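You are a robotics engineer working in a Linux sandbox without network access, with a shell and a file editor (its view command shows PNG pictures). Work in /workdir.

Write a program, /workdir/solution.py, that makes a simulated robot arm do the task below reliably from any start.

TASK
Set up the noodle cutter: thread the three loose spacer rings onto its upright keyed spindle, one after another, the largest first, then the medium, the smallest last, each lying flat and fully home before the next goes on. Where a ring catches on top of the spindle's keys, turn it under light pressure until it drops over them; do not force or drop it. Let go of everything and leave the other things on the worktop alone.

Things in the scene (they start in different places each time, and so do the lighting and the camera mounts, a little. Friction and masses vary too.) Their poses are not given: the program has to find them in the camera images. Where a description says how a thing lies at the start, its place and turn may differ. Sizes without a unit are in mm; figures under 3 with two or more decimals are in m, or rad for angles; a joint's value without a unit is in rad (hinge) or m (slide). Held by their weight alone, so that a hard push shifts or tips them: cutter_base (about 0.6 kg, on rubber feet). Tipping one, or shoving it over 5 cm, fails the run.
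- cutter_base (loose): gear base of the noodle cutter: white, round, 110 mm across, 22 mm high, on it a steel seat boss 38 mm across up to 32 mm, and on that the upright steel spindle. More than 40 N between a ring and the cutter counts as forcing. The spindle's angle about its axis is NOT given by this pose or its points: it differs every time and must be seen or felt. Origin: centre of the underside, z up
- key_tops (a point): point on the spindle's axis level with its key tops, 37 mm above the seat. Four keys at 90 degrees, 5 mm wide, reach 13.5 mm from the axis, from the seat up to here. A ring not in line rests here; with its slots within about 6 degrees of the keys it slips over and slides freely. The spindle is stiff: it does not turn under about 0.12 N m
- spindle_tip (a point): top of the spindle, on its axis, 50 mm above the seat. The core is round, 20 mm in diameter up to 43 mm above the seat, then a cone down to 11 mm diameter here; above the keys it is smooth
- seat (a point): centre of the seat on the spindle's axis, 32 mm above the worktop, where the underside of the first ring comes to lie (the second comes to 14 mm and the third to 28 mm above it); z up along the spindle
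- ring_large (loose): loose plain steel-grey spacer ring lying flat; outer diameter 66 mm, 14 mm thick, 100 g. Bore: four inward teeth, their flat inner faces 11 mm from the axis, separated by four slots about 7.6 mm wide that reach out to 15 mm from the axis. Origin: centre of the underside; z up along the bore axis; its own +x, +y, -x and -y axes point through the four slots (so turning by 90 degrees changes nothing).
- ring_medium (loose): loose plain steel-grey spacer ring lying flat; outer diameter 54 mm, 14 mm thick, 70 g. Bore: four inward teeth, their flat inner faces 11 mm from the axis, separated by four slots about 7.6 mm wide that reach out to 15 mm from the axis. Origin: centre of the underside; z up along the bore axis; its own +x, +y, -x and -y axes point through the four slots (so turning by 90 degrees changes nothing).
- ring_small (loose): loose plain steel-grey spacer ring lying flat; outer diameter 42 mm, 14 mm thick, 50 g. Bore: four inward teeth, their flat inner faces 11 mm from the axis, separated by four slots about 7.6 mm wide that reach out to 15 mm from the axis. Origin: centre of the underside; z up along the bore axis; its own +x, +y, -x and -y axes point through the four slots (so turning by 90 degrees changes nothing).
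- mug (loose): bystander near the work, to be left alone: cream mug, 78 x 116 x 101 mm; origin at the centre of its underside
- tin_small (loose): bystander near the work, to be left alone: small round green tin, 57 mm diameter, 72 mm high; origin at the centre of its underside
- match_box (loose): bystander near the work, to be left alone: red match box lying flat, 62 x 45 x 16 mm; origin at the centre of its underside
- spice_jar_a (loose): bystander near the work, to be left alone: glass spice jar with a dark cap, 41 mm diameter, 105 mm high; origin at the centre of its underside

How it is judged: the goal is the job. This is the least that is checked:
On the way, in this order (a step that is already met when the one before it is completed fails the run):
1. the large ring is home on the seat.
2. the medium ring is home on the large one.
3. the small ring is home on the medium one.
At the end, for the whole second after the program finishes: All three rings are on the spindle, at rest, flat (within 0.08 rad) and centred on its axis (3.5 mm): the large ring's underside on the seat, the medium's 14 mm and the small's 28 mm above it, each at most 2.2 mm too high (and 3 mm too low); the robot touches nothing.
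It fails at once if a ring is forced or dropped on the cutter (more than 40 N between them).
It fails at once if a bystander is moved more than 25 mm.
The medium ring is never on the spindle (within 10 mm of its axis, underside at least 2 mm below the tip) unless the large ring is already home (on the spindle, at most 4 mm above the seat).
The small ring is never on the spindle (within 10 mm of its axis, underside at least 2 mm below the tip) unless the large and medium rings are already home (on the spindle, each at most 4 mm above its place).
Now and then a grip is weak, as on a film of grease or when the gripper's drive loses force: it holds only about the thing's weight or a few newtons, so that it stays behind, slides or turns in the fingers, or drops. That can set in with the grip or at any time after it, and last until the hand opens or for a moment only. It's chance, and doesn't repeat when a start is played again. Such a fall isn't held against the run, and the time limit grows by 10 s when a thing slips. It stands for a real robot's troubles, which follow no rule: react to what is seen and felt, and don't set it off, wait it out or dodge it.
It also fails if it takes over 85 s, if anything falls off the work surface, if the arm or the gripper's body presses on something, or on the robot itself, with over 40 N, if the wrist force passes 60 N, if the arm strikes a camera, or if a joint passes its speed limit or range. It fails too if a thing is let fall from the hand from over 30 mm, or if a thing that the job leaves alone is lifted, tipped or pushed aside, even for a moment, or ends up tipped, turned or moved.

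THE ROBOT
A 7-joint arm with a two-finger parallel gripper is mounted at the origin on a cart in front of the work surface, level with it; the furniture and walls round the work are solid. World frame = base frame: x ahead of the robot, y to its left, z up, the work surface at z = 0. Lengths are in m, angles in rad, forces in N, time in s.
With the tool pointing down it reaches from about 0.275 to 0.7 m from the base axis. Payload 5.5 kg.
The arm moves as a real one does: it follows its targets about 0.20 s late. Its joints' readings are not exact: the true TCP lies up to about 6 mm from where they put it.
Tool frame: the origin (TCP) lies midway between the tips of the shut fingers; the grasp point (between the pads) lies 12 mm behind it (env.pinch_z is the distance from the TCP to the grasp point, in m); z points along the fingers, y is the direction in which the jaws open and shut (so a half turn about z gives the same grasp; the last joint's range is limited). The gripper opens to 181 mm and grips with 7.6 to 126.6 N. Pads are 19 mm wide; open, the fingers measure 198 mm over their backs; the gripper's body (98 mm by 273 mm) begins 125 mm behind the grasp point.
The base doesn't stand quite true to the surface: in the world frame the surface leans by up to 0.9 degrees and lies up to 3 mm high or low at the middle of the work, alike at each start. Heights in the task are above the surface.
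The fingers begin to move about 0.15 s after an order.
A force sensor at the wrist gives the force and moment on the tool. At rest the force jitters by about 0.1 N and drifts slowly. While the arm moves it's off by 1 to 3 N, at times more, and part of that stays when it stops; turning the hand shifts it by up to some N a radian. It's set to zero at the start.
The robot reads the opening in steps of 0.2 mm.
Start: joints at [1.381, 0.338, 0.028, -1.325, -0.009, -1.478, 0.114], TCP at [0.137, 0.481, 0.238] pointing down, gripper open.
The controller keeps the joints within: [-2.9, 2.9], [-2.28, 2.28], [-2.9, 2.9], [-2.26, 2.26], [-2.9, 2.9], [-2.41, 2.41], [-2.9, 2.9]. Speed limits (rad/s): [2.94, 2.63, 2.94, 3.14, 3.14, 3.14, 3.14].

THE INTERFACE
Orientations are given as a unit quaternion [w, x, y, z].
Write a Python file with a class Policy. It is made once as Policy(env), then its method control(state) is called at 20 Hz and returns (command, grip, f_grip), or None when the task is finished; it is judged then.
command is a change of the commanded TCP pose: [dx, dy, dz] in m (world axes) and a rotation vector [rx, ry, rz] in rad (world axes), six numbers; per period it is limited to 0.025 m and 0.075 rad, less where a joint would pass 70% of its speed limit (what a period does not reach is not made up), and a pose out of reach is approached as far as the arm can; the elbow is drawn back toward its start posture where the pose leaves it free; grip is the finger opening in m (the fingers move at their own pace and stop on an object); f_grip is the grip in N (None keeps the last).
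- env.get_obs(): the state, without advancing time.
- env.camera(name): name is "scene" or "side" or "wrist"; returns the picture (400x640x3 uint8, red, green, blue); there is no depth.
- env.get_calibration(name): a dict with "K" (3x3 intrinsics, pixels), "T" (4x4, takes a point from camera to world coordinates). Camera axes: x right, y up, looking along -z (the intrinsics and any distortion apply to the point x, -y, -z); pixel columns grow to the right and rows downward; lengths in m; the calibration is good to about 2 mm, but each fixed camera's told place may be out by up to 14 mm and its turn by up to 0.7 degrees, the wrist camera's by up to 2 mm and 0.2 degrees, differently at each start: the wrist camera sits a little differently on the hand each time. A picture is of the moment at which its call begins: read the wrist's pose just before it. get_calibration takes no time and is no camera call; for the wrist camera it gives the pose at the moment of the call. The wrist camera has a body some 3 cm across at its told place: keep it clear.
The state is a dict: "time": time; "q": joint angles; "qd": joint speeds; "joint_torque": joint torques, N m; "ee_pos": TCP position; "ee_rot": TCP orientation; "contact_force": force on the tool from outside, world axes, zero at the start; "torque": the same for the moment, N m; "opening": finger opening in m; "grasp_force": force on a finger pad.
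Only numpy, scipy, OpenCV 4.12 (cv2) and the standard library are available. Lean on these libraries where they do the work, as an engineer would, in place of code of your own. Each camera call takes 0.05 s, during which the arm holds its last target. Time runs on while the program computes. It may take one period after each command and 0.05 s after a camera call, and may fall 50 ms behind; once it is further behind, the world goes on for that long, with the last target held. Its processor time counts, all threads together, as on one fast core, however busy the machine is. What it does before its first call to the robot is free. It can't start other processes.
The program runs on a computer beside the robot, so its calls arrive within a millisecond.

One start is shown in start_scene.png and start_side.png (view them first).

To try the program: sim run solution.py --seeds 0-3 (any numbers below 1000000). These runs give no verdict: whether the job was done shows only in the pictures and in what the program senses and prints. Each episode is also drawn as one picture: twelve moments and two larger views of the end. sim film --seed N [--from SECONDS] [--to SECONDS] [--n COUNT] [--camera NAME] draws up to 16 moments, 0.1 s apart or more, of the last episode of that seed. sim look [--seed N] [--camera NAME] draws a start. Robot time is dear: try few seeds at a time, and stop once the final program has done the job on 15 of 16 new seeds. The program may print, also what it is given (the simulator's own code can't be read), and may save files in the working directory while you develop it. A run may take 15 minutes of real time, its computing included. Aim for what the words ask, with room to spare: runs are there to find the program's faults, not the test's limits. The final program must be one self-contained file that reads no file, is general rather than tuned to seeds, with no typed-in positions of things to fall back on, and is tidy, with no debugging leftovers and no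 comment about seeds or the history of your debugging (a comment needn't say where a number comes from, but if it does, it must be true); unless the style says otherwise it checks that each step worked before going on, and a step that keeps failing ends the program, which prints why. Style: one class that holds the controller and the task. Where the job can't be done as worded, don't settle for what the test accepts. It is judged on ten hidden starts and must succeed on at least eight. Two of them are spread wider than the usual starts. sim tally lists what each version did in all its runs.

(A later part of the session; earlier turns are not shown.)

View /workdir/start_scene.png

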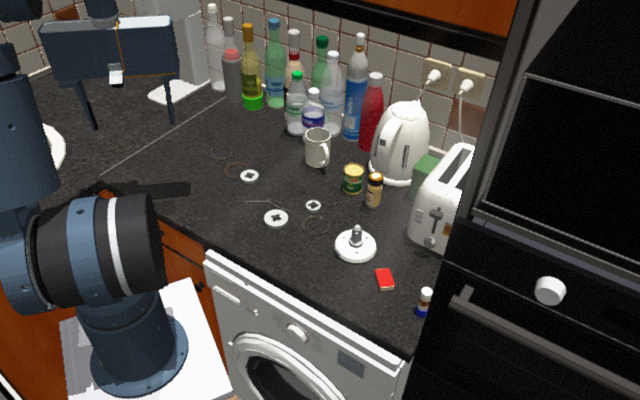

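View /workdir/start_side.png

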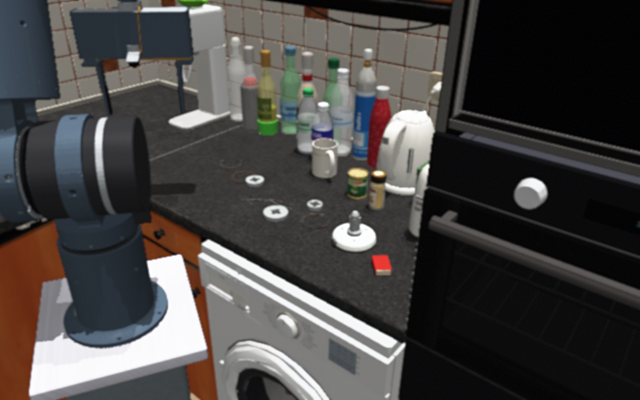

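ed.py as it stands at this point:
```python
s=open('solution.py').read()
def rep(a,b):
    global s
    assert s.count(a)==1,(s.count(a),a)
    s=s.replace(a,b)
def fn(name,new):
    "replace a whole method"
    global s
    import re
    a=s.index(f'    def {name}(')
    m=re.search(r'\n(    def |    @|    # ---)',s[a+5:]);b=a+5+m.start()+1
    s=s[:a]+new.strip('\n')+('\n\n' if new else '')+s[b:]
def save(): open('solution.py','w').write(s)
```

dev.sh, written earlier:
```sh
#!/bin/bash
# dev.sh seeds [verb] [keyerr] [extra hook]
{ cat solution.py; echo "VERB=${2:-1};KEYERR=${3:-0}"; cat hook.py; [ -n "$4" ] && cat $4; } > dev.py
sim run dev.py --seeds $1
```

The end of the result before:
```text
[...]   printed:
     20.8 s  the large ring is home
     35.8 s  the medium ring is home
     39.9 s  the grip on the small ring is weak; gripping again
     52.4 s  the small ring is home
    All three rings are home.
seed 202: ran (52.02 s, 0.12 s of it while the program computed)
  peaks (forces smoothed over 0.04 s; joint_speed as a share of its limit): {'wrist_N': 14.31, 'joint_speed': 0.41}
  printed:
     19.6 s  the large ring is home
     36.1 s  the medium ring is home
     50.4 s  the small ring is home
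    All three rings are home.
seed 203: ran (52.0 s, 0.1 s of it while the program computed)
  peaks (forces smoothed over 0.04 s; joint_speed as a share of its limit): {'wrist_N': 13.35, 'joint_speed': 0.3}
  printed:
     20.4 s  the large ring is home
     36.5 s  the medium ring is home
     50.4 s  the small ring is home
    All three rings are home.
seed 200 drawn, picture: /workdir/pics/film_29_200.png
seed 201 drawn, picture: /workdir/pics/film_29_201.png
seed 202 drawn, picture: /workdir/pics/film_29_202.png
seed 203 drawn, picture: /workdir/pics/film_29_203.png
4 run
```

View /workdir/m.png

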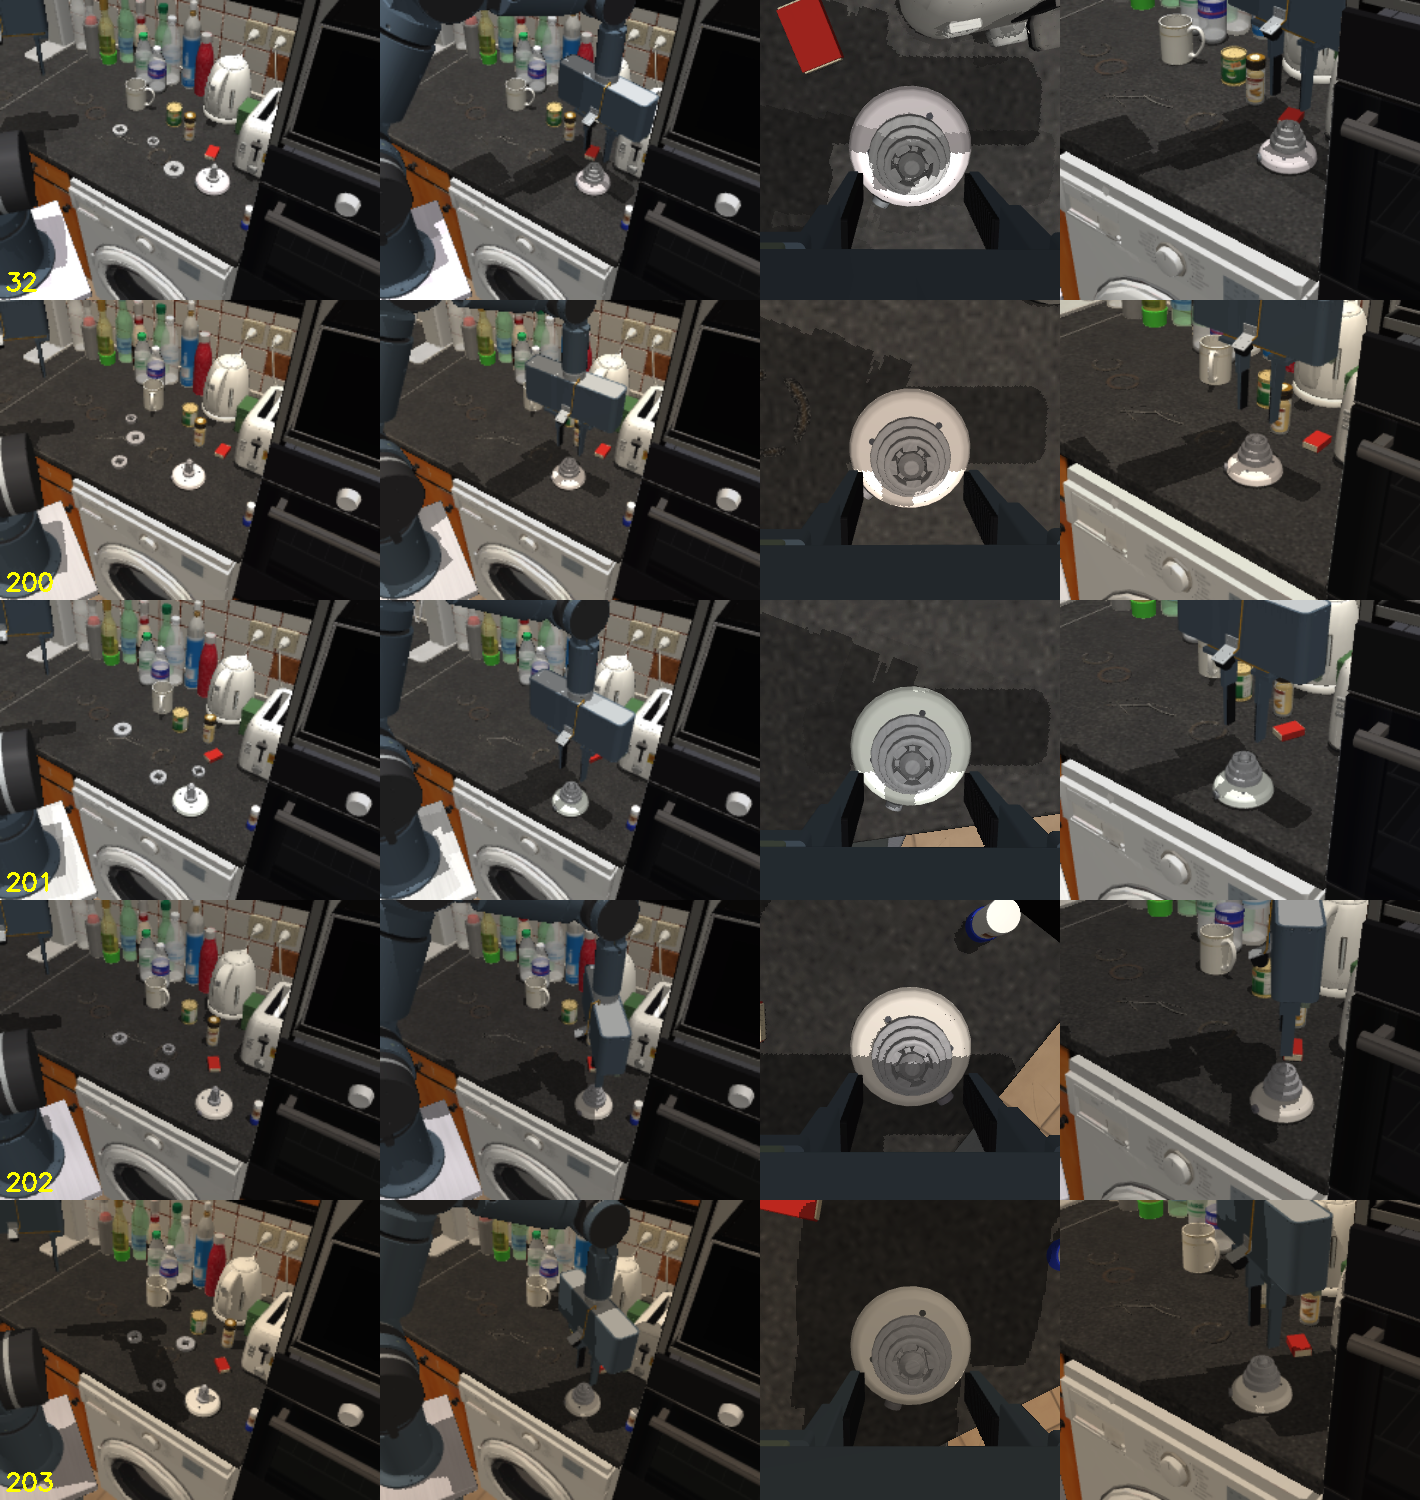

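```bash
cd /workdir && wc -l solution.py && sed -n 1,480p solution.py
```

```bash
cd /workdir && sed -n '481,$p' solution.py
```

```text
1009 solution.py
"""Thread three spacer rings onto the keyed spindle of the noodle cutter.

The wrist camera finds the rings, the cutter and the angle of its keys. Each ring
is gripped lightly, measured in the hand, lined up over the spindle and lowered
by feel. The fingers then gauge whether it is home.

Units are m, rad, N and s. Poses are 4x4 matrices. The hand frame is the tool
frame turned half a turn about x, so that its z is up when the fingers point down.
"""
from types import SimpleNamespace

import cv2
import numpy as np
from scipy import ndimage
from scipy.optimize import least_squares
from scipy.spatial.transform import Rotation

DT = 0.05
DEG = np.pi / 180
QUARTER = np.pi / 2
UP = np.array([0.0, 0.0, 1.0])
FLIP = Rotation.from_euler("x", np.pi)

# The parts. Heights on the spindle count from the seat.
RINGS = (("large", 0.033), ("medium", 0.027), ("small", 0.021))
THICK = 0.014
TOOTH_FACE, TOOTH_HALF, SLOT_END = 0.011, 0.0056, 0.01535
RIM_INSET = 0.0005      # a ring's top face looks this much smaller than its radius
BASE_PROFILE = np.array([(0.0544, 0.007), (0.0522, 0.017), (0.0503, 0.022)])  # radius, height
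BASE_RIM, SEAT = 0.007, 0.032
KEY_TOP, CONE_FOOT, TIP = 0.037, 0.043, 0.050
CORE_RADIUS, TIP_RADIUS, KEY_REACH, KEY_HALF = 0.010, 0.0055, 0.0135, 0.0025

# The hand.
BODY_HALF, BODY_HEIGHTS = (0.049, 0.1365), (0.137, 0.24)
BODY_KNOBS = ((0.095, 0.0, 0.243), (-0.075, 0.0, 0.14))    # the camera, and a fitting on the far side
WRIST_HEIGHT, WRIST_RADIUS, WRIST_LENGTH = 0.456, 0.052, 0.15   # a drum, lying to the hand's left
ARM_OFFSET = 0.052      # the hand runs this far to the right of the arm's radial line
PAD_HALF, FINGER_HALF = 0.0085, 0.010
FINGER_SECTIONS = ((0.0, 0.009), (0.07, 0.018))     # height above the tip, thickness
LAST_ROW = 286          # the gripper's body hides the picture below this row
GRIP_FORCE = 9.0        # light: the ring slides in the fingers before it is forced
GRIP_HEIGHT = 0.0045    # fingertips above the ring's underside
PICK_GAP, RELEASE_GAP = 0.007, 0.010    # between the open pads and the ring
SQUEEZE = 0.009         # how much narrower than the ring the fingers are told to shut

# The fixed kitchen, used only to keep clear of it. Counter coordinates are
# (depth into the counter, distance to the left along it).
COUNTER_YAW = 30 * DEG
COUNTER = Rotation.from_euler("z", COUNTER_YAW).as_matrix()[:2, :2]
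TOWER_SIDE = -0.477
TOASTER_CORNER = (0.605, -0.317)
FIXTURES = (            # front depth, right end, left end, height
    (0.260, -2.000, TOWER_SIDE, 2.000),     # oven tower
    (TOASTER_CORNER[0], -0.480, TOASTER_CORNER[1], 0.185),  # toaster
    (0.583, -0.400, -0.365, 0.160),         # its lever
    (0.730, -0.320, -0.200, 0.160),         # box
    (0.770, -0.480, 1.000, 0.350),          # kettle and bottles
)
WRIST_DEPTH = 0.666     # the wall cabinet's ledge, level with the wrist, less a margin

# Stations from which the wrist camera covers the worktop within reach: depth, left, height.
SURVEYS = ((0.50, -0.09, 0.33), (0.52, -0.24, 0.28), (0.50, 0.12, 0.30), (0.38, -0.05, 0.30))
TRAVEL_HEIGHT = 0.128   # a carried ring clears the tallest bystander
MAX_REACH = 0.72

UNSEEN, THING, WORKTOP = 0, 1, 2    # what a picture shows of a place; the higher overrules

YAWS = COUNTER_YAW + np.arange(-120, 121, 3) * DEG      # hand orientations to choose from
PITCHES = np.arange(-12, 13, 3) * DEG
EASY_PITCH = 7 * DEG

# Contact.
TOUCH_FORCE, PRESS_FORCE, BUMP_FORCE = 2.5, 5.0, 25.0
TWIST_LIMIT = 0.1       # N m, below what turns the spindle
CREEP, APPROACH, SLIDE, TURN_RATE = 0.003, 0.012, 0.025, 16 * DEG     # per second
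LEANING_SPREAD = (0.01, 0.01, 0.006, 0.15, 0.15, 0.3)   # doubt in a leaning ring's pose
MAX_TILT = 5 * DEG      # a ring tilted more than this is laid flat and gripped again
TRIES = 6


class Policy:
    def __init__(self, env):
        self.env = env
        self.state = env.get_obs()
        self.goal = self.hand()
        self.commanded = self.goal.copy()
        self.trim = np.zeros(3)         # added to the goal to cancel what joint friction leaves
        self.correction = np.zeros(3)   # a shift of the goal that is still to be eased in
        self.speed = 0.0                # of sinking along the spindle
        self.rest = np.zeros(3)         # what the force sensor reads in free air
        self.rest_twist = 0.0
        self.camera_place = (np.linalg.inv(self.goal) @ env.get_calibration("wrist")["T"])[:3, 3]
        self.camera_error = None
        self.opening = self.state["opening"]
        self.held = None
        self.body = self.body_points()
        self.views = []
        self.rings = [
            SimpleNamespace(name=name, radius=radius, home=i * THICK, pose=None,
                            spot=None, in_hand=None, on_spindle=False)
            for i, (name, radius) in enumerate(RINGS)]
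        self.base = None
        self.axis = UP
        self.place_costs = None
        self.key_angle = None
        self.steps = self.task()

    def control(self, state):
        self.state = state
        try:
            return next(self.steps), self.opening, GRIP_FORCE
        except StopIteration:
            print("All three rings are home.")
        except RuntimeError as reason:
            print(f"Stopped: {reason}.")
        return None

    def note(self, text):
        print(f"{self.state['time']:5.1f} s  {text}")

    # ------------------------------------------------------------------ the task

    def task(self):
        yield from self.survey(self.rings, SURVEYS)
        self.require(self.rings)
        for ring in self.rings:
            ring.spot = ring.pose
        yield from self.study_cutter()
        for ring in self.rings:
            yield from self.mount(ring)
        yield from self.settle()

    def mount(self, ring):
        """Bring one ring home, from wherever it is or comes to lie."""
        for _ in range(TRIES):
            if ring.on_spindle:
                ready = yield from self.regrip(ring)
            else:
                ready = (yield from self.pick(ring)) and (yield from self.line_up(ring))
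            if ready:
                yield from self.thread(ring)
            if (yield from self.let_go_and_check(ring)):
                self.note(f"the {ring.name} ring is home")
                return
        yield from self.rise()
        raise RuntimeError(f"the {ring.name} ring is not home after {TRIES} tries")

    def survey(self, rings, stations):
        """Look down from one station after another until the rings and the cutter are found."""
        for depth, left, height in stations:
            if self.base is not None and all(ring.pose is not None for ring in rings):
                return
            yield from self.travel(self.pose([*COUNTER @ [depth, left], height], COUNTER_YAW))
            yield from self.settle(0.006)
            view = self.look()
            if self.base is None:
                self.base = self.find_base(view)
            for ring in rings:
                if ring.pose is None:
                    ring.pose = self.find_ring(view, ring)

    def require(self, rings):
        missing = [f"the {ring.name} ring" for ring in rings if ring.pose is None]
        missing += ["the cutter"] * (self.base is None)
        if missing:
            raise RuntimeError(f"cannot find {', '.join(missing)}")

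    def study_cutter(self):
        """Measure the spindle from straight above, then its keys from a slant."""
        above = yield from self.look_from_above()
        yield from self.travel(self.over_cutter([0.0]))
        yield from self.settle()
        slanted = self.look()
        self.measure_spindle(above, slanted)
        self.key_angle = self.find_keys([above, slanted])

    def look_from_above(self):
        """A picture with the camera straight over the spindle."""
        yield from self.travel(self.over_cutter([0.0]) @ self.pose(-self.camera_place * [1, 1, 0]))
        yield from self.settle()
        return self.look()

    def return_to_cutter(self):
        """Bring the empty fingers over the spindle and check where it stands."""
        yield from self.travel(self.over_cutter(PITCHES))
        yield from self.settle()
        self.remeasure_base(self.look())

    def pick(self, ring):
        """Grip a loose ring and lift it; true if it is in the hand and lies well there."""
        self.opening = 2 * (ring.radius + PICK_GAP)
        yield from self.travel(self.raised(self.plan_grip(ring)))
        yield from self.settle()
        if not self.measure_ring(ring, self.look()):
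            self.note(f"the {ring.name} ring is not where it was seen")
            return False
        grip = self.plan_grip(ring)
        if np.abs(self.raised(grip) - self.goal).max() > 0.004:
            yield from self.move(self.raised(grip))
        grip = self.shifted(grip, -self.grip_point(ring.pose))
        for tries_left in (2, 1, 0):
            if not (yield from self.take_hold(ring, grip)):
                self.note(f"the fingers missed the {ring.name} ring")
                return False
            if self.state["grasp_force"] > 0.9 * GRIP_FORCE or not tries_left:
                break
            self.note(f"the grip on the {ring.name} ring is weak; gripping again")
            yield from self.open_round(ring, PICK_GAP)
        yield from self.rise()
        if self.slipped() or ring.pose[2, 2] < np.cos(MAX_TILT):
            return False
        return self.measure_in_hand(ring, self.look(), 6)

    def take_hold(self, ring, grip):
        """Shut the fingers on a loose ring and take its weight; grip is relative to the grip point."""
        yield from self.move(self.shifted(grip, self.grip_point(ring.pose) + 0.022 * UP), speed=0.14)
        yield from self.settle()
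        self.measure_ring(ring, self.look())
        yield from self.move(self.shifted(grip, self.grip_point(ring.pose)), speed=0.04)
        yield from self.settle(0.0015)
        if not (yield from self.close_on(ring)):
            return False
        ring.in_hand = self.between_pads(np.linalg.inv(self.hand()) @ ring.pose)
        # The joints reverse here; starting slowly keeps the hand from jerking aside.
        for _ in range(10):
            yield self.step(self.shifted(self.goal, APPROACH * DT * UP))
        return True

    def put_down(self, ring):
        """Lower the ring onto the spot where it first lay; the worktop tips it flat."""
        ring.pose = ring.spot
        grip = self.plan_grip(ring)
        yield from self.travel(self.raised(grip))
        yield from self.move(self.shifted(grip, ring.radius * UP), speed=0.14)
        yield from self.settle()
        rest = self.force()
        while not self.slipped() and self.goal[2, 3] > grip[2, 3] and self.force()[2] < rest[2] + 8:
            yield self.step(self.shifted(self.goal, -SLIDE * DT * UP))

    def line_up(self, ring):
        """Bring the ring down toward the spindle's tip with its slots in line with the keys.

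        From here to the seat the hand keeps sinking, because a joint that reverses
        sticks for a moment and pulls the hand aside by more than the ring's play.
        """
        turns = self.key_angle + np.arange(-2, 2) * QUARTER
        hands = [self.hand_for(ring, 0.0, turn) for turn in turns]
        yaws = COUNTER_YAW + self.wrap(np.array([self.yaw_of(hand) for hand in hands]) - COUNTER_YAW)
        turn = turns[np.argmin(self.place_cost(yaws, -np.arcsin(hands[0][2, 0])))]
        yield from self.travel(self.hand_for(ring, TRAVEL_HEIGHT - SEAT - GRIP_HEIGHT, turn))
        yield from self.sink_to(ring, TIP + 0.018)
        if self.slipped():
            return False
        view = self.look()
        if not self.measure_in_hand(ring, view, 3):
            return False
        self.remeasure_base(view)
        target = self.hand_for(ring, self.ordered_height(ring), turn)
        self.correction = target[:3, 3] - self.goal[:3, 3]
        self.goal = self.shifted(target, -self.correction)
        yield from self.sink_to(ring, TIP + 0.002)
        return not self.slipped()

    def sink_to(self, ring, height):
        """Sink through free air, noting what the force sensor reads there."""
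        states = [self.state]
        while not self.slipped() and self.height_of(ring) > height:
            self.speed = min(np.clip(3 * (self.ordered_height(ring) - TIP - 0.018), APPROACH, 0.05),
                             self.speed + 0.01)
            yield self.feel_step(-self.speed * DT, 0.0, np.zeros(3))
            states.append(self.state)
        self.rest = np.mean([state["contact_force"] for state in states[-8:]], axis=0)
        self.rest_twist = np.mean([state["torque"][2] for state in states[-8:]])

    def thread(self, ring):
        """Lower the ring by feel, turning it where it catches, until it rests at home."""
        for _ in range(4):
            touched = yield from self.lower(ring)
            height = self.height_of(ring)
            ring.on_spindle = height < TIP - 0.004
            if touched and ring.home == 0 and abs(height) < 0.004:
                self.base[2, 3] += 0.7 * height     # touch knows the seat's height better than sight
            if self.slipped() or height < ring.home + 0.004:
                return
            if not ring.on_spindle:
                self.note(f"the {ring.name} ring met the spindle's tip")
                return
            if height > KEY_TOP - 0.0055:
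                self.note(f"the {ring.name} ring caught on the keys; turning it")
                if not (yield from self.turn_until_it_drops(ring)):
                    return

    def lower(self, ring):
        """Go down the spindle, creeping where the ring may meet something; true if it does."""
        touching = 0
        while not self.slipped():
            load = self.force() - self.rest
            push = load[2] - 0.3 * np.linalg.norm(load[:2])
            touching = touching + 1 if push > TOUCH_FORCE else 0
            height = self.height_of(ring)
            if push > PRESS_FORCE or touching > 8 or height < ring.home - 0.005:
                break
            level = KEY_TOP if height > KEY_TOP - 0.002 else ring.home
            fastest = CREEP if touching else APPROACH if level == KEY_TOP else SLIDE
            wanted = np.clip(4 * (self.ordered_height(ring) - level - 0.0005), CREEP, fastest)
            self.speed = min(wanted, self.speed + 0.004)
            yield self.feel_step(-self.speed * DT, 0.0, load)
        self.speed = 0.0
        self.goal = self.shifted(self.goal, -0.8 * min(self.error()[2], 0) * UP)
        yield self.step(self.goal)
        return touching > 0

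    def turn_until_it_drops(self, ring):
        """Turn the ring to and fro under light pressure; true once it has gone over the keys."""
        narrow, wide = sorted(self.turning_room(), key=abs)
        caught, angle = self.height_of(ring), 0.0
        deadline = self.state["time"] + 12.0
        for target in (np.clip(narrow, -12 * DEG, 12 * DEG), wide):
            way = np.sign(target - angle)
            while way * (target - angle) > 1e-6 and way * (self.rest_twist - self.twist()) < TWIST_LIMIT:
                if self.slipped() or self.state["time"] > deadline:
                    return False
                load = self.force() - self.rest
                if load[2] > TOUCH_FORCE:
                    caught = self.height_of(ring)
                elif self.height_of(ring) < caught - 0.0018:
                    # It drops at the edge of the slots' play: go on toward the middle.
                    for _ in range(5):
                        yield self.feel_step(-CREEP * DT, way * 0.7 * DEG, self.force() - self.rest)
                    self.key_angle = self.yaw_of(self.goal @ ring.in_hand)
                    return True
                pressed = load[2] > 0.3 * PRESS_FORCE
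                turn = way * min(abs(target - angle), TURN_RATE * DT) * pressed
                angle += turn
                lift = 1.0e-5 * (load[2] - PRESS_FORCE) if pressed else -0.7 * CREEP * DT
                yield self.feel_step(lift, turn, load)
        return False

    def let_go_and_check(self, ring):
        """End a try with the hand empty and high; true if the ring is home, else find where it is."""
        if self.held and not self.slipped() and not ring.on_spindle:
            yield from self.put_down(ring)
        if self.slipped():
            self.note(f"the {ring.name} ring slipped out of the fingers")
        accounted_for = self.held is not None and not self.slipped()
        yield from self.open_round(ring)
        if not ring.on_spindle:
            yield from self.search(ring)
            if ring.pose is not None:
                return False
            accounted_for = False
            yield from self.return_to_cutter()
        ring.on_spindle = accounted_for or (yield from self.gauge(ring, ring.home))
        if not ring.on_spindle:
            ring.pose = None
            yield from self.survey([ring], SURVEYS)
            self.require([ring])
            return False
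        too_high = yield from self.gauge(ring, ring.home + THICK)
        if too_high:
            self.note(f"the {ring.name} ring is on the spindle but not home")
        yield from self.rise()
        return not too_high

    def search(self, ring):
        """Look for a ring that has left the hand; it gets no pose if it may be on the spindle."""
        over_spindle = np.linalg.norm(self.hand()[:2, 3] - self.base[:2, 3]) < 0.005
        ring.pose = None
        if not over_spindle:
            yield from self.survey([ring], SURVEYS[:1])
        if ring.pose is None:
            view = yield from self.look_from_above()
            found = self.find_base(view)
            if found is not None:
                self.base[:2, 3] = found[:2, 3]
            ring.pose = self.find_ring(view, ring)
            if ring.pose is None:
                ring.pose = self.find_leaning_ring(view, ring)

    def gauge(self, ring, height):
        """True if the fingers meet the ring when they shut as if to grip it at this height."""
        centre = self.base[:3, 3] + (SEAT + height + GRIP_HEIGHT) * self.axis
        yield from self.move(self.shifted(self.goal, centre - self.goal[:3, 3]), speed=0.08)
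        yield from self.settle(0.0015)
        found = yield from self.close_on(ring)
        yield from self.open_round(ring)
        return found

    def regrip(self, ring):
        """Grip a ring that rests on top of the keys."""
        yield from self.return_to_cutter()
        ring.in_hand = np.linalg.inv(self.goal) @ self.pose(self.goal[:3, 3] - GRIP_HEIGHT * UP)
        yield from self.move(self.hand_for(ring, KEY_TOP + 0.008, 0.0), speed=0.08)
        yield from self.sink_to(ring, KEY_TOP + 0.003)
        yield from self.settle(0.001)
        self.rest -= 0.7 * UP       # the ring's weight, once it hangs in the fingers
        if not (yield from self.close_on(ring)):
            return False
        ring.in_hand = self.turned_to_slots(self.from_hand(self.look()), ring.in_hand)
        return True

    # ------------------------------------------------------------------ planning

    def hand_for(self, ring, height, turn):
        """Hand pose that holds the ring on the spindle's axis at this height and turn."""
        centre = self.base[:3, 3] + (SEAT + height) * self.axis
        return self.pose(centre, turn) @ np.linalg.inv(ring.in_hand)

    def height_of(self, ring):
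        """Height of the held ring's underside above the seat."""
        return (self.hand() @ ring.in_hand)[2, 3] - self.base[2, 3] - SEAT

    def ordered_height(self, ring):
        """The same for the hand's goal, which the arm follows late."""
        return (self.goal @ ring.in_hand)[2, 3] - self.base[2, 3] - SEAT

    def between_pads(self, pose):
        """A ring's pose in the hand once the pads have centred it and squared it to themselves."""
        pitch = Rotation.from_euler("y", np.arctan2(pose[0, 2], pose[2, 2])).as_matrix()
        squared = self.pose(pose[:3, 3] * [1, 0, 1], self.yaw_of(pose))
        squared[:3, :3] = pitch @ squared[:3, :3]
        return squared

    def grip_point(self, pose):
        """Where the fingertips go to grip a ring that has this pose."""
        return self.at(pose, [0, 0, THICK / 2]) + (GRIP_HEIGHT - THICK / 2) * UP

    def raised(self, pose):
        """The same pose at travel height."""
        return self.shifted(pose, (self.base[2, 3] + TRAVEL_HEIGHT - pose[2, 3]) * UP)

    @staticmethod
    def body_points():
        """Points along the edges of the gripper's body, in the hand frame."""
        x, y = BODY_HALF
        rim = [(x * side, y * along) for side in (-1, 1) for along in np.linspace(-1, 1, 25)]
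        rim += [(x * along, y * side) for side in (-1, 1) for along in np.linspace(-0.75, 0.75, 7)]
        low, high = BODY_HEIGHTS
        return np.array([(*point, low) for point in rim] + list(BODY_KNOBS)
                        + [(x * i, y * j, high) for i in (-1, 1) for j in (-1, 1)])

    @staticmethod
    def leaned(position, attitudes):
        """Hand orientations, leaned back as far as the wrist needs to miss the wall cabinet."""
        wrist = position[:2] + WRIST_HEIGHT * attitudes[:, :2, 2]
        skew = COUNTER_YAW - np.arctan2(wrist[:, 1], wrist[:, 0]) - ARM_OFFSET / np.hypot(*wrist.T)
        depth = wrist @ COUNTER[:, 0] + WRIST_RADIUS * np.cos(skew) + WRIST_LENGTH * np.sin(skew).clip(0)
        lean = (depth - WRIST_DEPTH).clip(0) / WRIST_HEIGHT
        return Rotation.from_rotvec(-lean[:, None] * np.r_[COUNTER[:, 1], 0]).as_matrix() @ attitudes

    def keep_clear(self, pose):
        """The pose, leaned away from the wall cabinet and held off the oven tower."""
        pose = pose.copy()
        pose[:3, :3] = self.leaned(pose[:3, 3], pose[None, :3, :3])[0]
        rightmost = np.min(self.at(pose, self.body)[:, :2] @ COUNTER[:, 1])
        margin = np.interp(pose[2, 3], (0.105, 0.12), (0.0, 0.015))
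        pose[:2, 3] += COUNTER[:, 1] * max(TOWER_SIDE + margin - rightmost, 0)
        return pose

    def attitudes(self, position, yaws, pitches):
        """The orientations that the hand takes at a place when given these yaws and pitches."""
        angles = np.stack(np.broadcast_arrays(yaws, pitches), -1).reshape(-1, 2)
        return self.leaned(position, Rotation.from_euler("ZY", angles).as_matrix())

    def body_clearance(self, position, attitudes):
        """Least distance from the gripper's body to the kitchen, for each orientation."""
        points = position + self.body @ attitudes.transpose(0, 2, 1)
        depth, along = np.moveaxis(points[..., :2] @ COUNTER, -1, 0)
        gaps = []
        for front, right, left, top in FIXTURES:
            outside = np.array([front - depth, np.maximum(right - along, along - left), points[..., 2] - top])
            gaps.append(np.linalg.norm(outside.clip(0), axis=0) + np.minimum(outside.max(0), 0))
        return np.min(gaps, axis=(0, 2))

    def body_cost(self, position, yaws, pitches):
        """Cost of each yaw (rows) and pitch (columns) at a place: a tight fit, an awkward wrist."""
        gap = self.body_clearance(position, self.attitudes(position, yaws[:, None], pitches))
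        tight = ((0.022 - gap).clip(0).reshape(len(yaws), -1) / 0.006) ** 2
        twisted = np.abs(yaws - np.arctan2(position[1], position[0])) > 135 * DEG
```

```text
        return tight + (0.3 * np.abs(yaws - COUNTER_YAW) + 100 * twisted)[:, None]

    def place_cost(self, yaws, pitches):
        """The same at the spindle, where the hand should also have some room to turn."""
        if self.place_costs is None:
            cost = self.body_cost(self.base[:3, 3] + (SEAT + GRIP_HEIGHT) * UP, YAWS, PITCHES)
            self.place_costs = cost + 0.15 * ndimage.maximum_filter1d(cost.clip(0, 20), 7, axis=0)
        places = np.broadcast_arrays((yaws - YAWS[0]) / (YAWS[1] - YAWS[0]),
                                     np.interp(pitches, PITCHES, range(len(PITCHES))))
        return ndimage.map_coordinates(self.place_costs, places, order=1, mode="grid-constant", cval=1e3)

    def over_cutter(self, pitches):
        """The roomiest pose, with one of these pitches, for the empty hand over the spindle."""
        cost = self.place_cost(YAWS[:, None], pitches) + np.square(np.divide(pitches, EASY_PITCH))
        row, column = np.unravel_index(np.argmin(cost), cost.shape)
        pose = self.pose(self.base[:3, 3])
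        pose[:3, :3] = Rotation.from_euler("ZY", [YAWS[row], pitches[column]]).as_matrix()
        return self.raised(pose)

    def turning_room(self):
        """How far the hand can turn either way from here without nearing the kitchen."""
        position, yaw, pitch = self.goal[:3, 3], self.yaw_of(self.goal), -np.arcsin(self.goal[2, 0])
        room = []
        for way in (-1, 1):
            turns = way * np.arange(0, 87, 2) * DEG
            gap = self.body_clearance(position, self.attitudes(position, yaw + turns, pitch))
            twist = np.abs(yaw + turns - np.arctan2(position[1], position[0]))
            free = (gap >= min(0.006, gap[0])) & (twist < 150 * DEG)
            room.append(turns[max(np.argmin(np.r_[free, False]) - 1, 0)])
        return room

    def plan_grip(self, ring):
        """Hand pose that keeps the fingers clear at the ring and the body clear at both ends."""
        position = self.grip_point(ring.pose)
        attitudes = self.attitudes(position, YAWS[:, None], PITCHES)
        cost = self.body_cost(position, YAWS, PITCHES) + (PITCHES / EASY_PITCH) ** 2
        cost += 0.4 * np.abs(YAWS - self.yaw_of(self.goal))[:, None]
        placed = self.wrap(YAWS + self.key_angle - self.yaw_of(ring.pose), QUARTER)
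        options = placed[:, None] + np.arange(-1, 3)[:, None, None] * QUARTER
        cost += np.min(self.place_cost(options, PITCHES) + 0.2 * np.abs(options - YAWS[:, None]), axis=0)
        # The pads leave the ring as it lies only if the jaws' axis is in its plane.
        roll = np.abs(attitudes[:, :, 1] @ ring.pose[:3, 2])
        cost = cost.ravel() + (roll / (1.5 * DEG)) ** 2
        cost += ((0.016 - self.finger_clearance(ring, attitudes)).clip(0) / 0.004) ** 2
        best = np.argmin(cost)
        dip = abs(attitudes[best, 2, 1]) * (ring.radius + 0.016) + abs(attitudes[best, 2, 0]) * FINGER_HALF
        grip = self.pose(position + max(dip - 0.0015, 0) * UP)
        grip[:3, :3] = attitudes[best]
        return grip

    def finger_clearance(self, ring, attitudes):
        """Distance from the open fingers to the nearest thing that no picture sees past."""
        cell, cells = 0.002, 60
        steps = np.arange(-cells, cells + 1) * cell
        grid = self.spatial(steps[:, None] + 1j * steps) + self.grip_point(ring.pose)
        slices = [grid + height * UP for height in (0.002, 0.035, 0.065)]
        rim = self.at(ring.pose, np.r_[self.circle(ring.radius + 0.004, 0),
                                       self.circle(ring.radius + 0.004, THICK)][:, :3])
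        seen = np.full((len(slices), *grid.shape[:2]), UNSEEN, np.uint8)
        for view in self.views[:1] + self.views[1:][-3:]:
            labels = self.label(view)
            cv2.fillConvexPoly(labels, cv2.convexHull(self.project(view, rim).astype(np.int32)), WORKTOP)
            seen = np.maximum(seen, [
                cv2.remap(labels, self.project(view, points).astype(np.float32), None, cv2.INTER_NEAREST)
                for points in slices])
        blocked = seen == THING
        blocked[1:] &= ndimage.binary_dilation(blocked[0], iterations=8)    # nothing floats in the air
        gaps = []
        for (height, thickness), layers in zip(FINGER_SECTIONS, (blocked, blocked[1:])):
            things = ndimage.binary_opening(layers.any(0))
            things[0, 0] = True
            distance = cell * (ndimage.distance_transform_edt(~things) - ndimage.distance_transform_edt(things))
            section = np.array([(x * FINGER_HALF, side * (ring.radius + PICK_GAP + y * thickness), height)
                                for x in (-1, 0, 1) for y in (0, 0.5, 1) for side in (-1, 1)])
            points = (attitudes[:, :2] @ section.T).transpose(1, 0, 2) / cell + cells
            gaps.append(ndimage.map_coordinates(distance, points, order=1, mode="nearest"))
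        return np.min(gaps, axis=(0, 2))

    # ------------------------------------------------------------------ motion

    def hand(self, state=None):
        state = state or self.state
        pose = self.pose(state["ee_pos"])
        pose[:3, :3] = (Rotation.from_quat(state["ee_rot"], scalar_first=True) * FLIP).as_matrix()
        return pose

    def force(self):
        return np.array(self.state["contact_force"])

    def twist(self):
        return self.state["torque"][2]

    def slipped(self):
        return self.held is not None and self.state["opening"] < 2 * self.held.radius - 0.004

    def step(self, goal):
        """The command that takes the arm's target to this hand pose."""
        self.goal = goal
        target = self.shifted(self.keep_clear(goal), self.trim)
        shift = target[:3, 3] - self.commanded[:3, 3]
        turn = Rotation.from_matrix(target[:3, :3] @ self.commanded[:3, :3].T).as_rotvec()
        share = 1 / max(1.0, np.linalg.norm(shift) / 0.0245, np.linalg.norm(turn) / 0.074)
        self.commanded[:3, 3] += share * shift
        self.commanded[:3, :3] = Rotation.from_rotvec(share * turn).as_matrix() @ self.commanded[:3, :3]
        return share * np.r_[shift, turn]

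    def error(self):
        return self.keep_clear(self.goal)[:3, 3] - self.state["ee_pos"]

    def feel_step(self, lift, turn, load):
        """A small step along and about the spindle: give way to side loads, but not to joint friction."""
        if np.linalg.norm(self.correction) < 1e-4:
            self.trim[:2] += 0.05 * np.clip(self.error()[:2], -0.0007, 0.0007)
        side = np.linalg.norm(load[:2])
        give = 2e-5 * load[:2] * np.clip(side - 1.5, 0, 4) / max(side, 1e-9)
        nudge = self.correction / max(1.0, np.linalg.norm(self.correction) / 0.0002)
        self.correction = self.correction - nudge
        centre = self.at(self.goal, self.held.in_hand[:3, 3] if self.held else np.zeros(3))
        goal = self.pose(centre, turn) @ self.pose(-centre) @ self.goal
        return self.step(self.shifted(goal, lift * self.axis + np.r_[give, 0] + nudge))

    def move(self, target, speed=0.3):
        """Move smoothly to a hand pose; ends early if the ring slips out."""
        start = self.shifted(self.goal, self.trim)
        self.trim, self.correction, self.speed = np.zeros(3), np.zeros(3), 0.0
        shift = target[:3, 3] - start[:3, 3]
        angles = Rotation.from_matrix([start[:3, :3], target[:3, :3]]).as_euler("ZYX")
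        angles[:, 0] = COUNTER_YAW + self.wrap(angles[:, 0] - COUNTER_YAW)     # never turn round the back
        turn = angles[1] - angles[0]
        distance = np.linalg.norm(shift)
        duration = max(distance / speed, np.linalg.norm(turn * [1, 3, 3]) / 0.9, np.sqrt(distance / 0.35), DT)
        count = int(np.ceil(duration / DT))
        rest = self.force()
        for share in 0.5 - 0.5 * np.cos(np.pi * np.arange(1, count + 1) / count):
            if self.slipped():
                return
            if (rest - self.force()) @ shift > BUMP_FORCE * distance:
                yield from self.back_off(-shift / distance)
            pose = self.shifted(start, share * shift)
            pose[:3, :3] = Rotation.from_euler("ZYX", angles[0] + share * turn).as_matrix()
            yield self.step(pose)

    def back_off(self, direction):
        retreat = self.shifted(self.goal, 0.01 * direction - self.error())
        for _ in range(10):
            yield self.step(retreat)
        raise RuntimeError("the hand ran into something")

    def rise(self):
        """Go straight up to the travel height, if the hand is below it."""
        lift = (0.0 if self.base is None else self.base[2, 3]) + TRAVEL_HEIGHT - self.goal[2, 3]
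        if lift > 0.005:
            yield from self.move(self.shifted(self.goal, lift * UP))

    def travel(self, target):
        """Go to a pose over the top of the loose things, and round the toaster if it is in the way."""
        yield from self.rise()
        speed = 0.2 if self.held else 0.3
        ends = np.array([self.goal[:2, 3], target[:2, 3]]) @ COUNTER
        gaps = np.linalg.norm(np.linspace(*ends, 20) - TOASTER_CORNER, axis=1)
        if gaps.min() < min(0.075, gaps[0] - 0.005, gaps[-1] - 0.005):
            corner = COUNTER @ [ends[:, 0].min(), ends[:, 1].max()]
            yield from self.move(self.pose([*corner, self.goal[2, 3]], self.yaw_of(self.goal)), speed)
        yield from self.move(target, speed)

    def settle(self, tolerance=0.003):
        """Wait until the hand is still and on its goal."""
        for i in range(1, 41):
            before = np.array(self.state["ee_pos"])
            yield self.step(self.goal)
            miss = np.linalg.norm(self.error())
            still = np.linalg.norm(self.state["ee_pos"] - before) / DT < 5 * tolerance
            if self.slipped() or (i >= 3 and still and miss < tolerance * (1 + i / 20)):
                return
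            if i % 15 == 0 and still and miss > 0.004:
                # The arm was held to its speed limit on the way and has not made up for it.
                self.commanded = self.hand()

    def close_on(self, ring):
        """Shut the fingers; true if they stop on something as wide as the ring."""
        self.opening = 2 * ring.radius - SQUEEZE
        for i in range(25):
            before = self.state["opening"]
            yield self.step(self.goal)
            if i >= 4 and abs(self.state["opening"] - before) < 0.0003:
                break
        if abs(self.state["opening"] - 2 * ring.radius) > 0.003:
            return False
        self.held = ring
        return True

    def open_round(self, ring, gap=RELEASE_GAP):
        self.held = None
        self.opening = 2 * (ring.radius + gap)
        for _ in range(20):
            if self.state["opening"] > 2 * ring.radius + 0.006:
                break
            yield self.step(self.goal)

    # ------------------------------------------------------------------ vision

    def look(self):
        """A wrist picture with the pose of its camera, corrected by where it shows the fingertips."""
        state = self.env.get_obs()
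        calibration = self.env.get_calibration("wrist")
        view = self.make_view(self.env.camera("wrist"), calibration, state)
        if self.camera_error is None and view.opening > 0.17:
            self.camera_error = self.find_fingertips(view)
        if self.camera_error is not None:
            view.camera_in_hand = self.shifted(view.camera_in_hand, -self.camera_error)
            view.T = view.hand @ view.camera_in_hand
        if self.held is None:
            self.views.append(view)
        return view

    def find_fingertips(self, view):
        """Where the point between the fingertips seems to be in the hand frame, if they are seen."""
        along, across = np.linspace(-0.007, 0.007, 15), np.linspace(0.0008, 0.0028, 5)
        pads = np.vstack([
            np.r_[self.outline(along + 0.5j * side * view.opening, np.full(15, 1j * side), 0.0),
                  self.outline(PAD_HALF + 1j * side * (view.opening / 2 + across), np.full(5, -1.0), 0.0)]
            for side in (-1, 1)])
        pose, quality = self.fit(self.from_hand(view), pads, np.eye(4), (0.002, 0.002, 0.002, 0, 0, 0), 5)
        return pose[:3, 3] if quality > 0.75 and np.linalg.norm(pose[:3, 3]) < 0.005 else None

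    @staticmethod
    def from_hand(view):
        """The same view with the hand frame in place of the world."""
        return SimpleNamespace(**{**vars(view), "T": view.camera_in_hand})

    def make_view(self, picture, calibration, state):
        rgb = np.ascontiguousarray(picture[:LAST_ROW])
        camera, hand = np.array(calibration["T"]), self.hand(state)
        return SimpleNamespace(rgb=rgb, grey=rgb.mean(2, dtype=np.float32), K=np.array(calibration["K"]),
                               T=camera, hand=hand, camera_in_hand=np.linalg.inv(hand) @ camera,
                               opening=state["opening"])

    @staticmethod
    def project(view, points):
        pixels = ((points - view.T[:3, 3]) @ view.T[:3, :3] * [1, -1, -1]) @ view.K.T
        return pixels[..., :2] / pixels[..., 2:]

    @staticmethod
    def sample(image, pixels, border=cv2.BORDER_CONSTANT):
        return cv2.remap(image, pixels.astype(np.float32), None, cv2.INTER_LINEAR, borderMode=border)

    def label(self, view):
        """For each pixel: worktop (lit or in shadow), a thing on it, or hidden by the hand."""
        red, green, blue = cv2.split(cv2.blur(view.rgb, (3, 3)).astype(np.float32))
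        brightest, darkest = np.maximum(np.maximum(red, green), blue), np.minimum(np.minimum(red, green), blue)
        usual = np.percentile(view.grey[::4, ::4], 65)
        thing = (darkest > 1.3 * usual) | (brightest - darkest > 0.33 * brightest + 10)
        thing = cv2.morphologyEx(thing.astype(np.uint8), cv2.MORPH_OPEN, np.ones((3, 3), np.uint8))
        labels = np.where(thing, THING, WORKTOP).astype(np.uint8)
        for side in (-1, 1):
            finger = np.array([(x * (FINGER_HALF + 0.1 * z), side * (view.opening / 2 + y * (0.011 + 0.15 * z)), z)
                               for x in (-1, 1) for y in (-0.1, 1) for z in (0, 0.12)])
            cv2.fillConvexPoly(labels, cv2.convexHull(self.project(self.from_hand(view), finger).astype(np.int32)),
                               UNSEEN)
        labels[-18:] = UNSEEN
        return labels

    def discs(self, view, radius, plane, size, bored):
        """Poses of the likeliest bright discs of this radius in a patch of a plane, best first."""
        cell = 0.0015
        size = [int(length / cell) for length in size]
        to_plane = plane @ [[cell, 0, -cell * size[0] / 2], [0, cell, -cell * size[1] / 2], [0, 0, 0], [0, 0, 1]]
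        to_picture = view.K @ np.diag([1, -1, -1]) @ (np.linalg.inv(view.T) @ to_plane)[:3]
        flat = cv2.warpPerspective(np.log(view.grey + 15), to_picture, size,
                                   flags=cv2.INTER_LINEAR | cv2.WARP_INVERSE_MAP,
                                   borderMode=cv2.BORDER_REPLICATE)
        slopes = np.array([cv2.Sobel(flat, cv2.CV_32F, 1 - i, i, scale=1 / 8) for i in (0, 1)])
        slopes /= cv2.magnitude(*slopes) + 0.04

        def outward(at, width):
            span = int(at / cell) + 3
            spokes = np.array(np.meshgrid(*[np.arange(-span, span + 1) * cell] * 2))
            distance = np.hypot(*spokes) + 1e-9
            weight = np.exp(-0.5 * ((distance - at) / width) ** 2)
            return sum(cv2.filter2D(slope, -1, spoke / distance * weight / weight.sum())
                       for slope, spoke in zip(slopes, spokes))

        score = -outward(radius, 0.001)
        if bored:
            score = np.minimum(score, 2 * outward(0.012, 0.0015))
        rows, columns = np.nonzero((score == cv2.dilate(score, np.ones((15, 15), np.uint8))) & (score > 0.2))
        centres = np.c_[columns, rows, np.ones(len(rows))] @ to_plane[:3].T
        found = [(score[row, column], self.shifted(plane, centre - plane[:3, 3]))
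                 for row, column, centre in zip(rows, columns, centres) if np.hypot(*centre[:2]) < MAX_REACH]
        return sorted(found, key=lambda disc: -disc[0])[:3]

    def level_discs(self, view, radius, height, bored):
        """The same for the whole of the worktop within reach; poses of their undersides."""
        plane = self.pose([MAX_REACH / 2 + 0.03, 0.17, height])
        return [self.shifted(pose, -height * UP)
                for _, pose in self.discs(view, radius, plane, (MAX_REACH, 1.0), bored)]

    def find_base(self, view):
        for start in self.level_discs(view, *BASE_PROFILE[0], False):
            pose, quality = self.fit(view, self.base_outline(view, start), start,
                                     (0.01, 0.01, 0.005, 0, 0, 0), 4)
            if quality > 0.55 and abs(pose[2, 3]) < 0.02:
                return pose
        return None

    def find_ring(self, view, ring):
        """Pose of the ring if it lies flat on the worktop or on something low."""
        for start in self.level_discs(view, ring.radius, THICK, True):
            start = self.turned_to_slots(view, start)
            pose, quality = self.fit(view, self.ring_outline(view, ring, start), start,
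                                     (0.01, 0.01, 0.005, 0, 0, 0.3), 3)
            if quality > 0.6 and -0.025 < pose[2, 3] < 0.025:
                return pose
        return None

    def find_leaning_ring(self, view, ring):
        """Pose of the ring if it lies on the cutter's base or leans against it."""
        starts = []
        for azimuth in np.arange(12) * 30 * DEG:
            for distance, height, tilt in ((0.045, 0.036, 0), (0.065, 0.028, 18), (0.065, 0.030, 35)):
                plane = self.base @ self.pose([0, 0, 0], azimuth) @ self.pose([distance, 0, height])
                plane[:3, :3] = plane[:3, :3] @ Rotation.from_euler("y", tilt * DEG).as_matrix()
                starts += self.discs(view, ring.radius, plane, (0.13, 0.13), True)[:1]
        best, best_quality = None, 0.5
        for _, top in sorted(starts, key=lambda disc: -disc[0])[:5]:
            start = self.turned_to_slots(view, top @ self.pose(-THICK * UP))
            pose, quality = self.fit(view, self.ring_outline(view, ring, start), start, LEANING_SPREAD, 4)
            offset = self.grip_point(pose) - self.base[:3, 3]
            if quality > best_quality and np.hypot(*offset[:2]) > 0.025 and 0 < offset[2] < 0.05:
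                best, best_quality = pose, quality
        return best

    def turned_to_slots(self, view, pose):
        """A ring's pose, turned so that its x axis runs through a slot; slots are darker than teeth."""
        points = self.circle(0.0132, THICK, 72)[:, :3]
        shade = self.sample(view.grey, self.project(view, self.at(pose, points))[None])[0]
        return pose @ self.pose([0, 0, 0], np.angle(-np.sum(shade * (points[:, 0] + 1j * points[:, 1]) ** 4)) / 4)

    def measure_ring(self, ring, view):
        """Refine a loose ring's pose from nearer by; false if it is not there."""
        pose, quality, _ = self.fit_ring(view, ring, ring.pose, (0.01, 0.01, 0.004, 0, 0, 0.3), 8)
        if quality > 0.45:
            ring.pose = pose
        return quality > 0.45

    def measure_in_hand(self, ring, view, reach):
        """Update the ring's pose in the hand; false if it has slid or tilted too far."""
        pose, quality, tilted = self.fit_ring(self.from_hand(view), ring, ring.in_hand,
                                              (0.003, 0.003, 0.001, 0, 0, 0.2), reach)
        if tilted or quality < 0.35 or pose[2, 3] < -0.75 * THICK:
            self.note(f"the {ring.name} ring sits badly in the fingers")
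            return False
        ring.in_hand = pose
        return True

    def fit_ring(self, view, ring, start, spread, reach):
        """Fit a ring, changing its tilt only if that clearly fits better. Pose, quality, if tilted."""
        outline = self.ring_outline(view, ring, start)
        pose, quality = self.fit(view, outline, start, spread, reach)
        other, other_quality = self.fit(view, outline, pose, LEANING_SPREAD, 4)
        if other[:3, 2] @ pose[:3, 2] < np.cos(MAX_TILT) and other_quality > quality + 0.15:
            return other, other_quality, True
        return pose, quality, False

    def measure_spindle(self, above, slanted):
        """The base's place and height, and the lean of the spindle against it."""
        fits = [self.fit(view, self.base_outline(view, self.base), self.base,
                         (0.01, 0.01, 0.005, 0, 0, 0), 8) for view in (above, slanted)]
        if min(quality for _, quality in fits) < 0.5:
            raise RuntimeError("the cutter cannot be measured")
        self.base = fits[0][0]
        self.base[2, 3] = np.mean([pose[2, 3] for pose, _ in fits])
        top = np.r_[self.circle(TIP_RADIUS, SEAT + TIP, 24), self.circle(CORE_RADIUS, SEAT + CONE_FOOT, 36, 0)]
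        spindle, quality = self.fit(above, top, self.base, (0.002, 0.002, 0, 0, 0, 0), 2.5)
        slope = (spindle[:3, 3] - self.base[:3, 3]) / (SEAT + CONE_FOOT - BASE_RIM)
        if quality > 0.5 and np.linalg.norm(slope) < 2 * DEG:
            self.axis = UP + slope
            self.base = self.shifted(self.base, -BASE_RIM * slope)

    def remeasure_base(self, view):
        """Correct the cutter's place from as much of its rim as the hand leaves in sight."""
        lean = BASE_RIM * (self.axis - UP)
        outline = self.base_outline(view, self.base)
        base, quality = self.fit(view, outline[outline[:, 3:6] @ view.hand[:3, 0] > 0],
                                 self.shifted(self.base, lean), (0.005, 0.005, 0, 0, 0, 0), 8)
        if quality < 0.5:
            raise RuntimeError("the cutter is not where it was")
        self.base = self.shifted(base, -lean)

    def find_keys(self, views):
        """Angle at which the outlines of the four key tops best match edges in the pictures."""
        angles = np.arange(90) * DEG
        along = np.array([0.0112, 0.0120, 0.0128])
        across = np.array([-0.0015, 0, 0.0015])
        outline = np.r_[along + 1j * KEY_HALF, along - 1j * KEY_HALF, KEY_REACH + 1j * across]
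        outward = np.repeat([1j, -1j, 1], 3)
        turns = np.exp(1j * (angles[:, None] + np.arange(4) * QUARTER))[..., None]
        centre = self.base[:3, 3] + (SEAT + KEY_TOP) * self.axis
        score = np.zeros(len(angles))
        for view in views:
            inner, outer = (
                self.sample(view.grey, self.project(view, centre + self.spatial(
                    turns * (outline + side * 0.0008 * outward)).reshape(len(angles), -1, 3)))
                for side in (-1, 1))
            contrast = (inner - outer).reshape(len(angles), 4, 3, 3).mean(3)
            score += np.sqrt(np.abs(contrast)).sum((1, 2)) + np.sqrt(np.maximum(contrast[..., :2].min(2), 0)).sum(1)
        return angles[np.argmax(ndimage.gaussian_filter1d(score, 2, mode="wrap"))]

    def fit(self, view, outline, pose, spread, reach):
        """Move a pose until its outline lies on edges in the picture.

        spread says how far the pose may be out along and about its own axes (0 holds
        it), reach how many pixels away an edge may be at first. Returns the pose and
        the share of the outline that has an edge on it.
        """
        spread = np.r_[spread, 0.2]     # the last is the bloom of bright edges, in pixels
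        free = spread > 0

        def unpack(values):
            change = np.zeros(7)
            change[free] = values * spread[free]
            step = self.pose(change[:3])
            step[:3, :3] = cv2.Rodrigues(change[3:6])[0]
            return pose @ step, change[6]

        def misses(values, rows, pixels, directions):
            moved, bloom = unpack(values)
            offsets = self.project(view, self.at(moved, rows[:, :3])) - pixels
            return np.sum(offsets * directions, 1) + bloom * rows[:, 6]

        def residuals(values, edges, window):
            return np.r_[2 * np.arctan(2 * misses(values, *edges) / window), values]

        values = np.zeros(free.sum())
        alone = outline[outline[:, 7] > 0]
        for rows, window in ((alone, reach), (alone, max(reach / 2, 2)), (outline, 1.5)):
            edges = self.edges(view, unpack(values)[0], rows, window)
            values = least_squares(residuals, values, args=(edges, window), method="lm",
                                   max_nfev=60, xtol=1e-3, ftol=1e-3).x
        return unpack(values)[0], np.sum(np.abs(misses(values, *edges)) < 0.7) / len(outline)

    def edges(self, view, pose, outline, reach):
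        """The outline's points that have an edge across them, the edges' pixels and directions."""
        points, normals, signs = outline[:, :3], outline[:, 3:6], outline[:, 6:7]
        pixels = self.project(view, self.at(pose, points))
        direction = self.project(view, self.at(pose, points + 1e-4 * normals)) - pixels
        direction /= np.linalg.norm(direction, axis=1, keepdims=True)
        offsets = np.arange(-reach - 1, reach + 1.01, 0.25)
        profile = self.sample(view.grey, pixels[:, None] + offsets[:, None] * direction[:, None],
                              cv2.BORDER_REPLICATE)
        fall = -ndimage.gaussian_filter1d(profile, 2, axis=1, order=1, mode="nearest") * 4
        fall = np.where(signs == 0, np.abs(fall), fall)
        peaks = fall * (fall == ndimage.maximum_filter1d(fall, 3, axis=1))
        best = np.argmax(peaks * np.exp(-0.5 * (offsets / reach) ** 2), axis=1).clip(1, len(offsets) - 2)
        before, peak, after = (fall[np.arange(len(best)), best + i] for i in (-1, 0, 1))
        fine = np.clip(0.5 * (after - before) / np.maximum(2 * peak - before - after, 1e-6), -1, 1)
        found = (peak > 4) & (np.abs(offsets[best]) <= reach)
        edge = pixels + (offsets[best] + 0.25 * fine)[:, None] * direction
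        return outline[found], edge[found], direction[found]

    # ------------------------------------------------------------------ geometry

    def outline(self, points, normals, height, sign=1):
        """Rows of point, normal, sign and 'alone'.

        sign is 1 if the picture gets darker along the normal and 0 if that is not known;
        alone is 0 if another edge runs close by.
        """
        return np.c_[self.spatial(points) + np.multiply.outer(height, UP), self.spatial(normals),
                     np.full(len(points), sign), np.ones(len(points))]

    def circle(self, radius, height, count=48, sign=1):
        normals = np.exp(2j * np.pi * np.arange(count) / count)
        return self.outline(radius * normals, normals, height, sign)

    def base_outline(self, view, pose):
        """The silhouette of the cutter's rounded base from this view."""
        rim = self.circle(*BASE_PROFILE[0], 120)
        rays = self.at(pose, rim[:, :3]) - view.T[:3, 3]
        slant = np.sum(rays * rim[:, 3:6], 1) / -rays[:, 2]
        outermost = np.argmax(BASE_PROFILE[:, :1] + BASE_PROFILE[:, 1:] * slant, axis=0)
        return self.circle(*BASE_PROFILE[outermost].T, len(rim))

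    def ring_outline(self, view, ring, pose):
        """The rim and the toothed bore of a ring, with the foot of every wall that the view shows."""
        arc = np.exp(1j * np.array([-14, 0, 14]) * DEG)
        face = TOOTH_FACE + 1j * TOOTH_HALF * np.array([-0.65, -0.2, 0.2, 0.65])
        flanks = np.array([[0.0120], [0.0129]]) + 1j * TOOTH_HALF * np.array([-1, 1])
        diagonal = np.exp(1j * np.pi / 4)
        points = np.r_[SLOT_END * arc, diagonal * face, diagonal * flanks.ravel()]
        normals = np.r_[-arc, -diagonal * np.ones(4), diagonal * np.array([-1j, 1j, -1j, 1j])]
        turns = (1j ** np.arange(4))[:, None]
        top = np.r_[self.circle(ring.radius - RIM_INSET, THICK, 60),
                    self.outline((turns * points).ravel(), (turns * normals).ravel(), THICK)]
        sight = self.at(np.linalg.inv(pose), view.T[:3, 3]) - top[:, :3]
        wall = THICK * view.K[0, 0] * np.sum(sight * top[:, 3:6], 1) / sight[:, 2] ** 2    # pixels
        top[:, 7] = wall < 1.0
        foot = top[wall > 2.5]
        foot[:, 2] = 0.0
        return np.r_[top[(wall < 1.0) | (wall > 2.5)], foot]

    @staticmethod
    def spatial(planar):
        return np.stack([planar.real, planar.imag, np.zeros(planar.shape)], -1)

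    @staticmethod
    def pose(position, yaw=0.0):
        pose = np.eye(4)
        pose[:2, :2] = [[np.cos(yaw), -np.sin(yaw)], [np.sin(yaw), np.cos(yaw)]]
        pose[:3, 3] = position
        return pose

    @staticmethod
    def shifted(pose, shift):
        pose = pose.copy()
        pose[:3, 3] += shift
        return pose

    @staticmethod
    def at(pose, points):
        return np.asarray(points) @ pose[:3, :3].T + pose[:3, 3]

    @staticmethod
    def yaw_of(pose):
        return np.arctan2(pose[1, 0], pose[0, 0])

    @staticmethod
    def wrap(angle, period=2 * np.pi):
        return (angle + period / 2) % period - period / 2
```

```bash
cd /workdir && python3 - <<'E'
import ed
ed.rep('''        for _ in range(4):
            touched = yield from self.lower(ring)
            height = self.height_of(ring)
            ring.on_spindle = height < TIP - 0.004
            if touched and ring.home == 0 and abs(height) < 0.004:
                self.base[2, 3] += 0.7 * height     # touch knows the seat's height better than sight
''','''        for contact in range(4):
            touched = yield from self.lower(ring)
            height = self.height_of(ring)
            ring.on_spindle = height < TIP - 0.004
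            # The first touch, on the seat or the keys, gives the cutter's height better than sight.
            miss = min(height, height - KEY_TOP, key=abs)
            if touched and ring.home == 0 and contact == 0 and abs(miss) < 0.004:
                self.base[2, 3] += 0.7 * miss
''')
ed.save()
E
python3 - <<'E'
import re
s=open('/workdir/solution.py').read()
for n in set(re.findall(r'\b[A-Z][A-Z_]{2,}\b',s))|set(re.findall(r'def (\w+)',s)):
    if len(re.findall(r'\b'+n+r'\b',s))<2: print('once',n)
print(max(map(len,s.splitlines())))
E
cat dev.sh; ./dev.sh 32 0 -30 2>&1 | tail -40
```

```text
once INTER_NEAREST
once BORDER_CONSTANT
once MORPH_OPEN
once WARP_INVERSE_MAP
once control
once __init__
116
#!/bin/bash
# dev.sh seeds [verb] [keyerr] [extra hook]
{ cat solution.py; echo "VERB=${2:-1};KEYERR=${3:-0}"; cat hook.py; [ -n "$4" ] && cat $4; } > dev.py
sim run dev.py --seeds $1
seed 32: ran (59.65 s, 0.1 s of it while the program computed)
  peaks (forces smoothed over 0.04 s; joint_speed as a share of its limit): {'wrist_N': 17.1, 'joint_speed': 0.3}
  printed:
       13.5 lowered large h-home 39.4 side max 0.9 gave [ 0.01 -0.  ]
     13.5 s  the large ring caught on the keys; turning it
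       25.2 lowered large h-home -2.5 side max 4.1 gave [ 0.03 -0.33]
     27.4 s  the large ring is home
       41.4 lowered medium h-home 0.9 side max 1.6 gave [ 0.01 -0.  ]
     43.5 s  the medium ring is home
       55.9 lowered small h-home 0.5 side max 1.2 gave [ 0.01 -0.  ]
     58.0 s  the small ring is home
    All three rings are home.
    log 14
seed 32 drawn, picture: /workdir/pics/film_30_32.png
1 run
```

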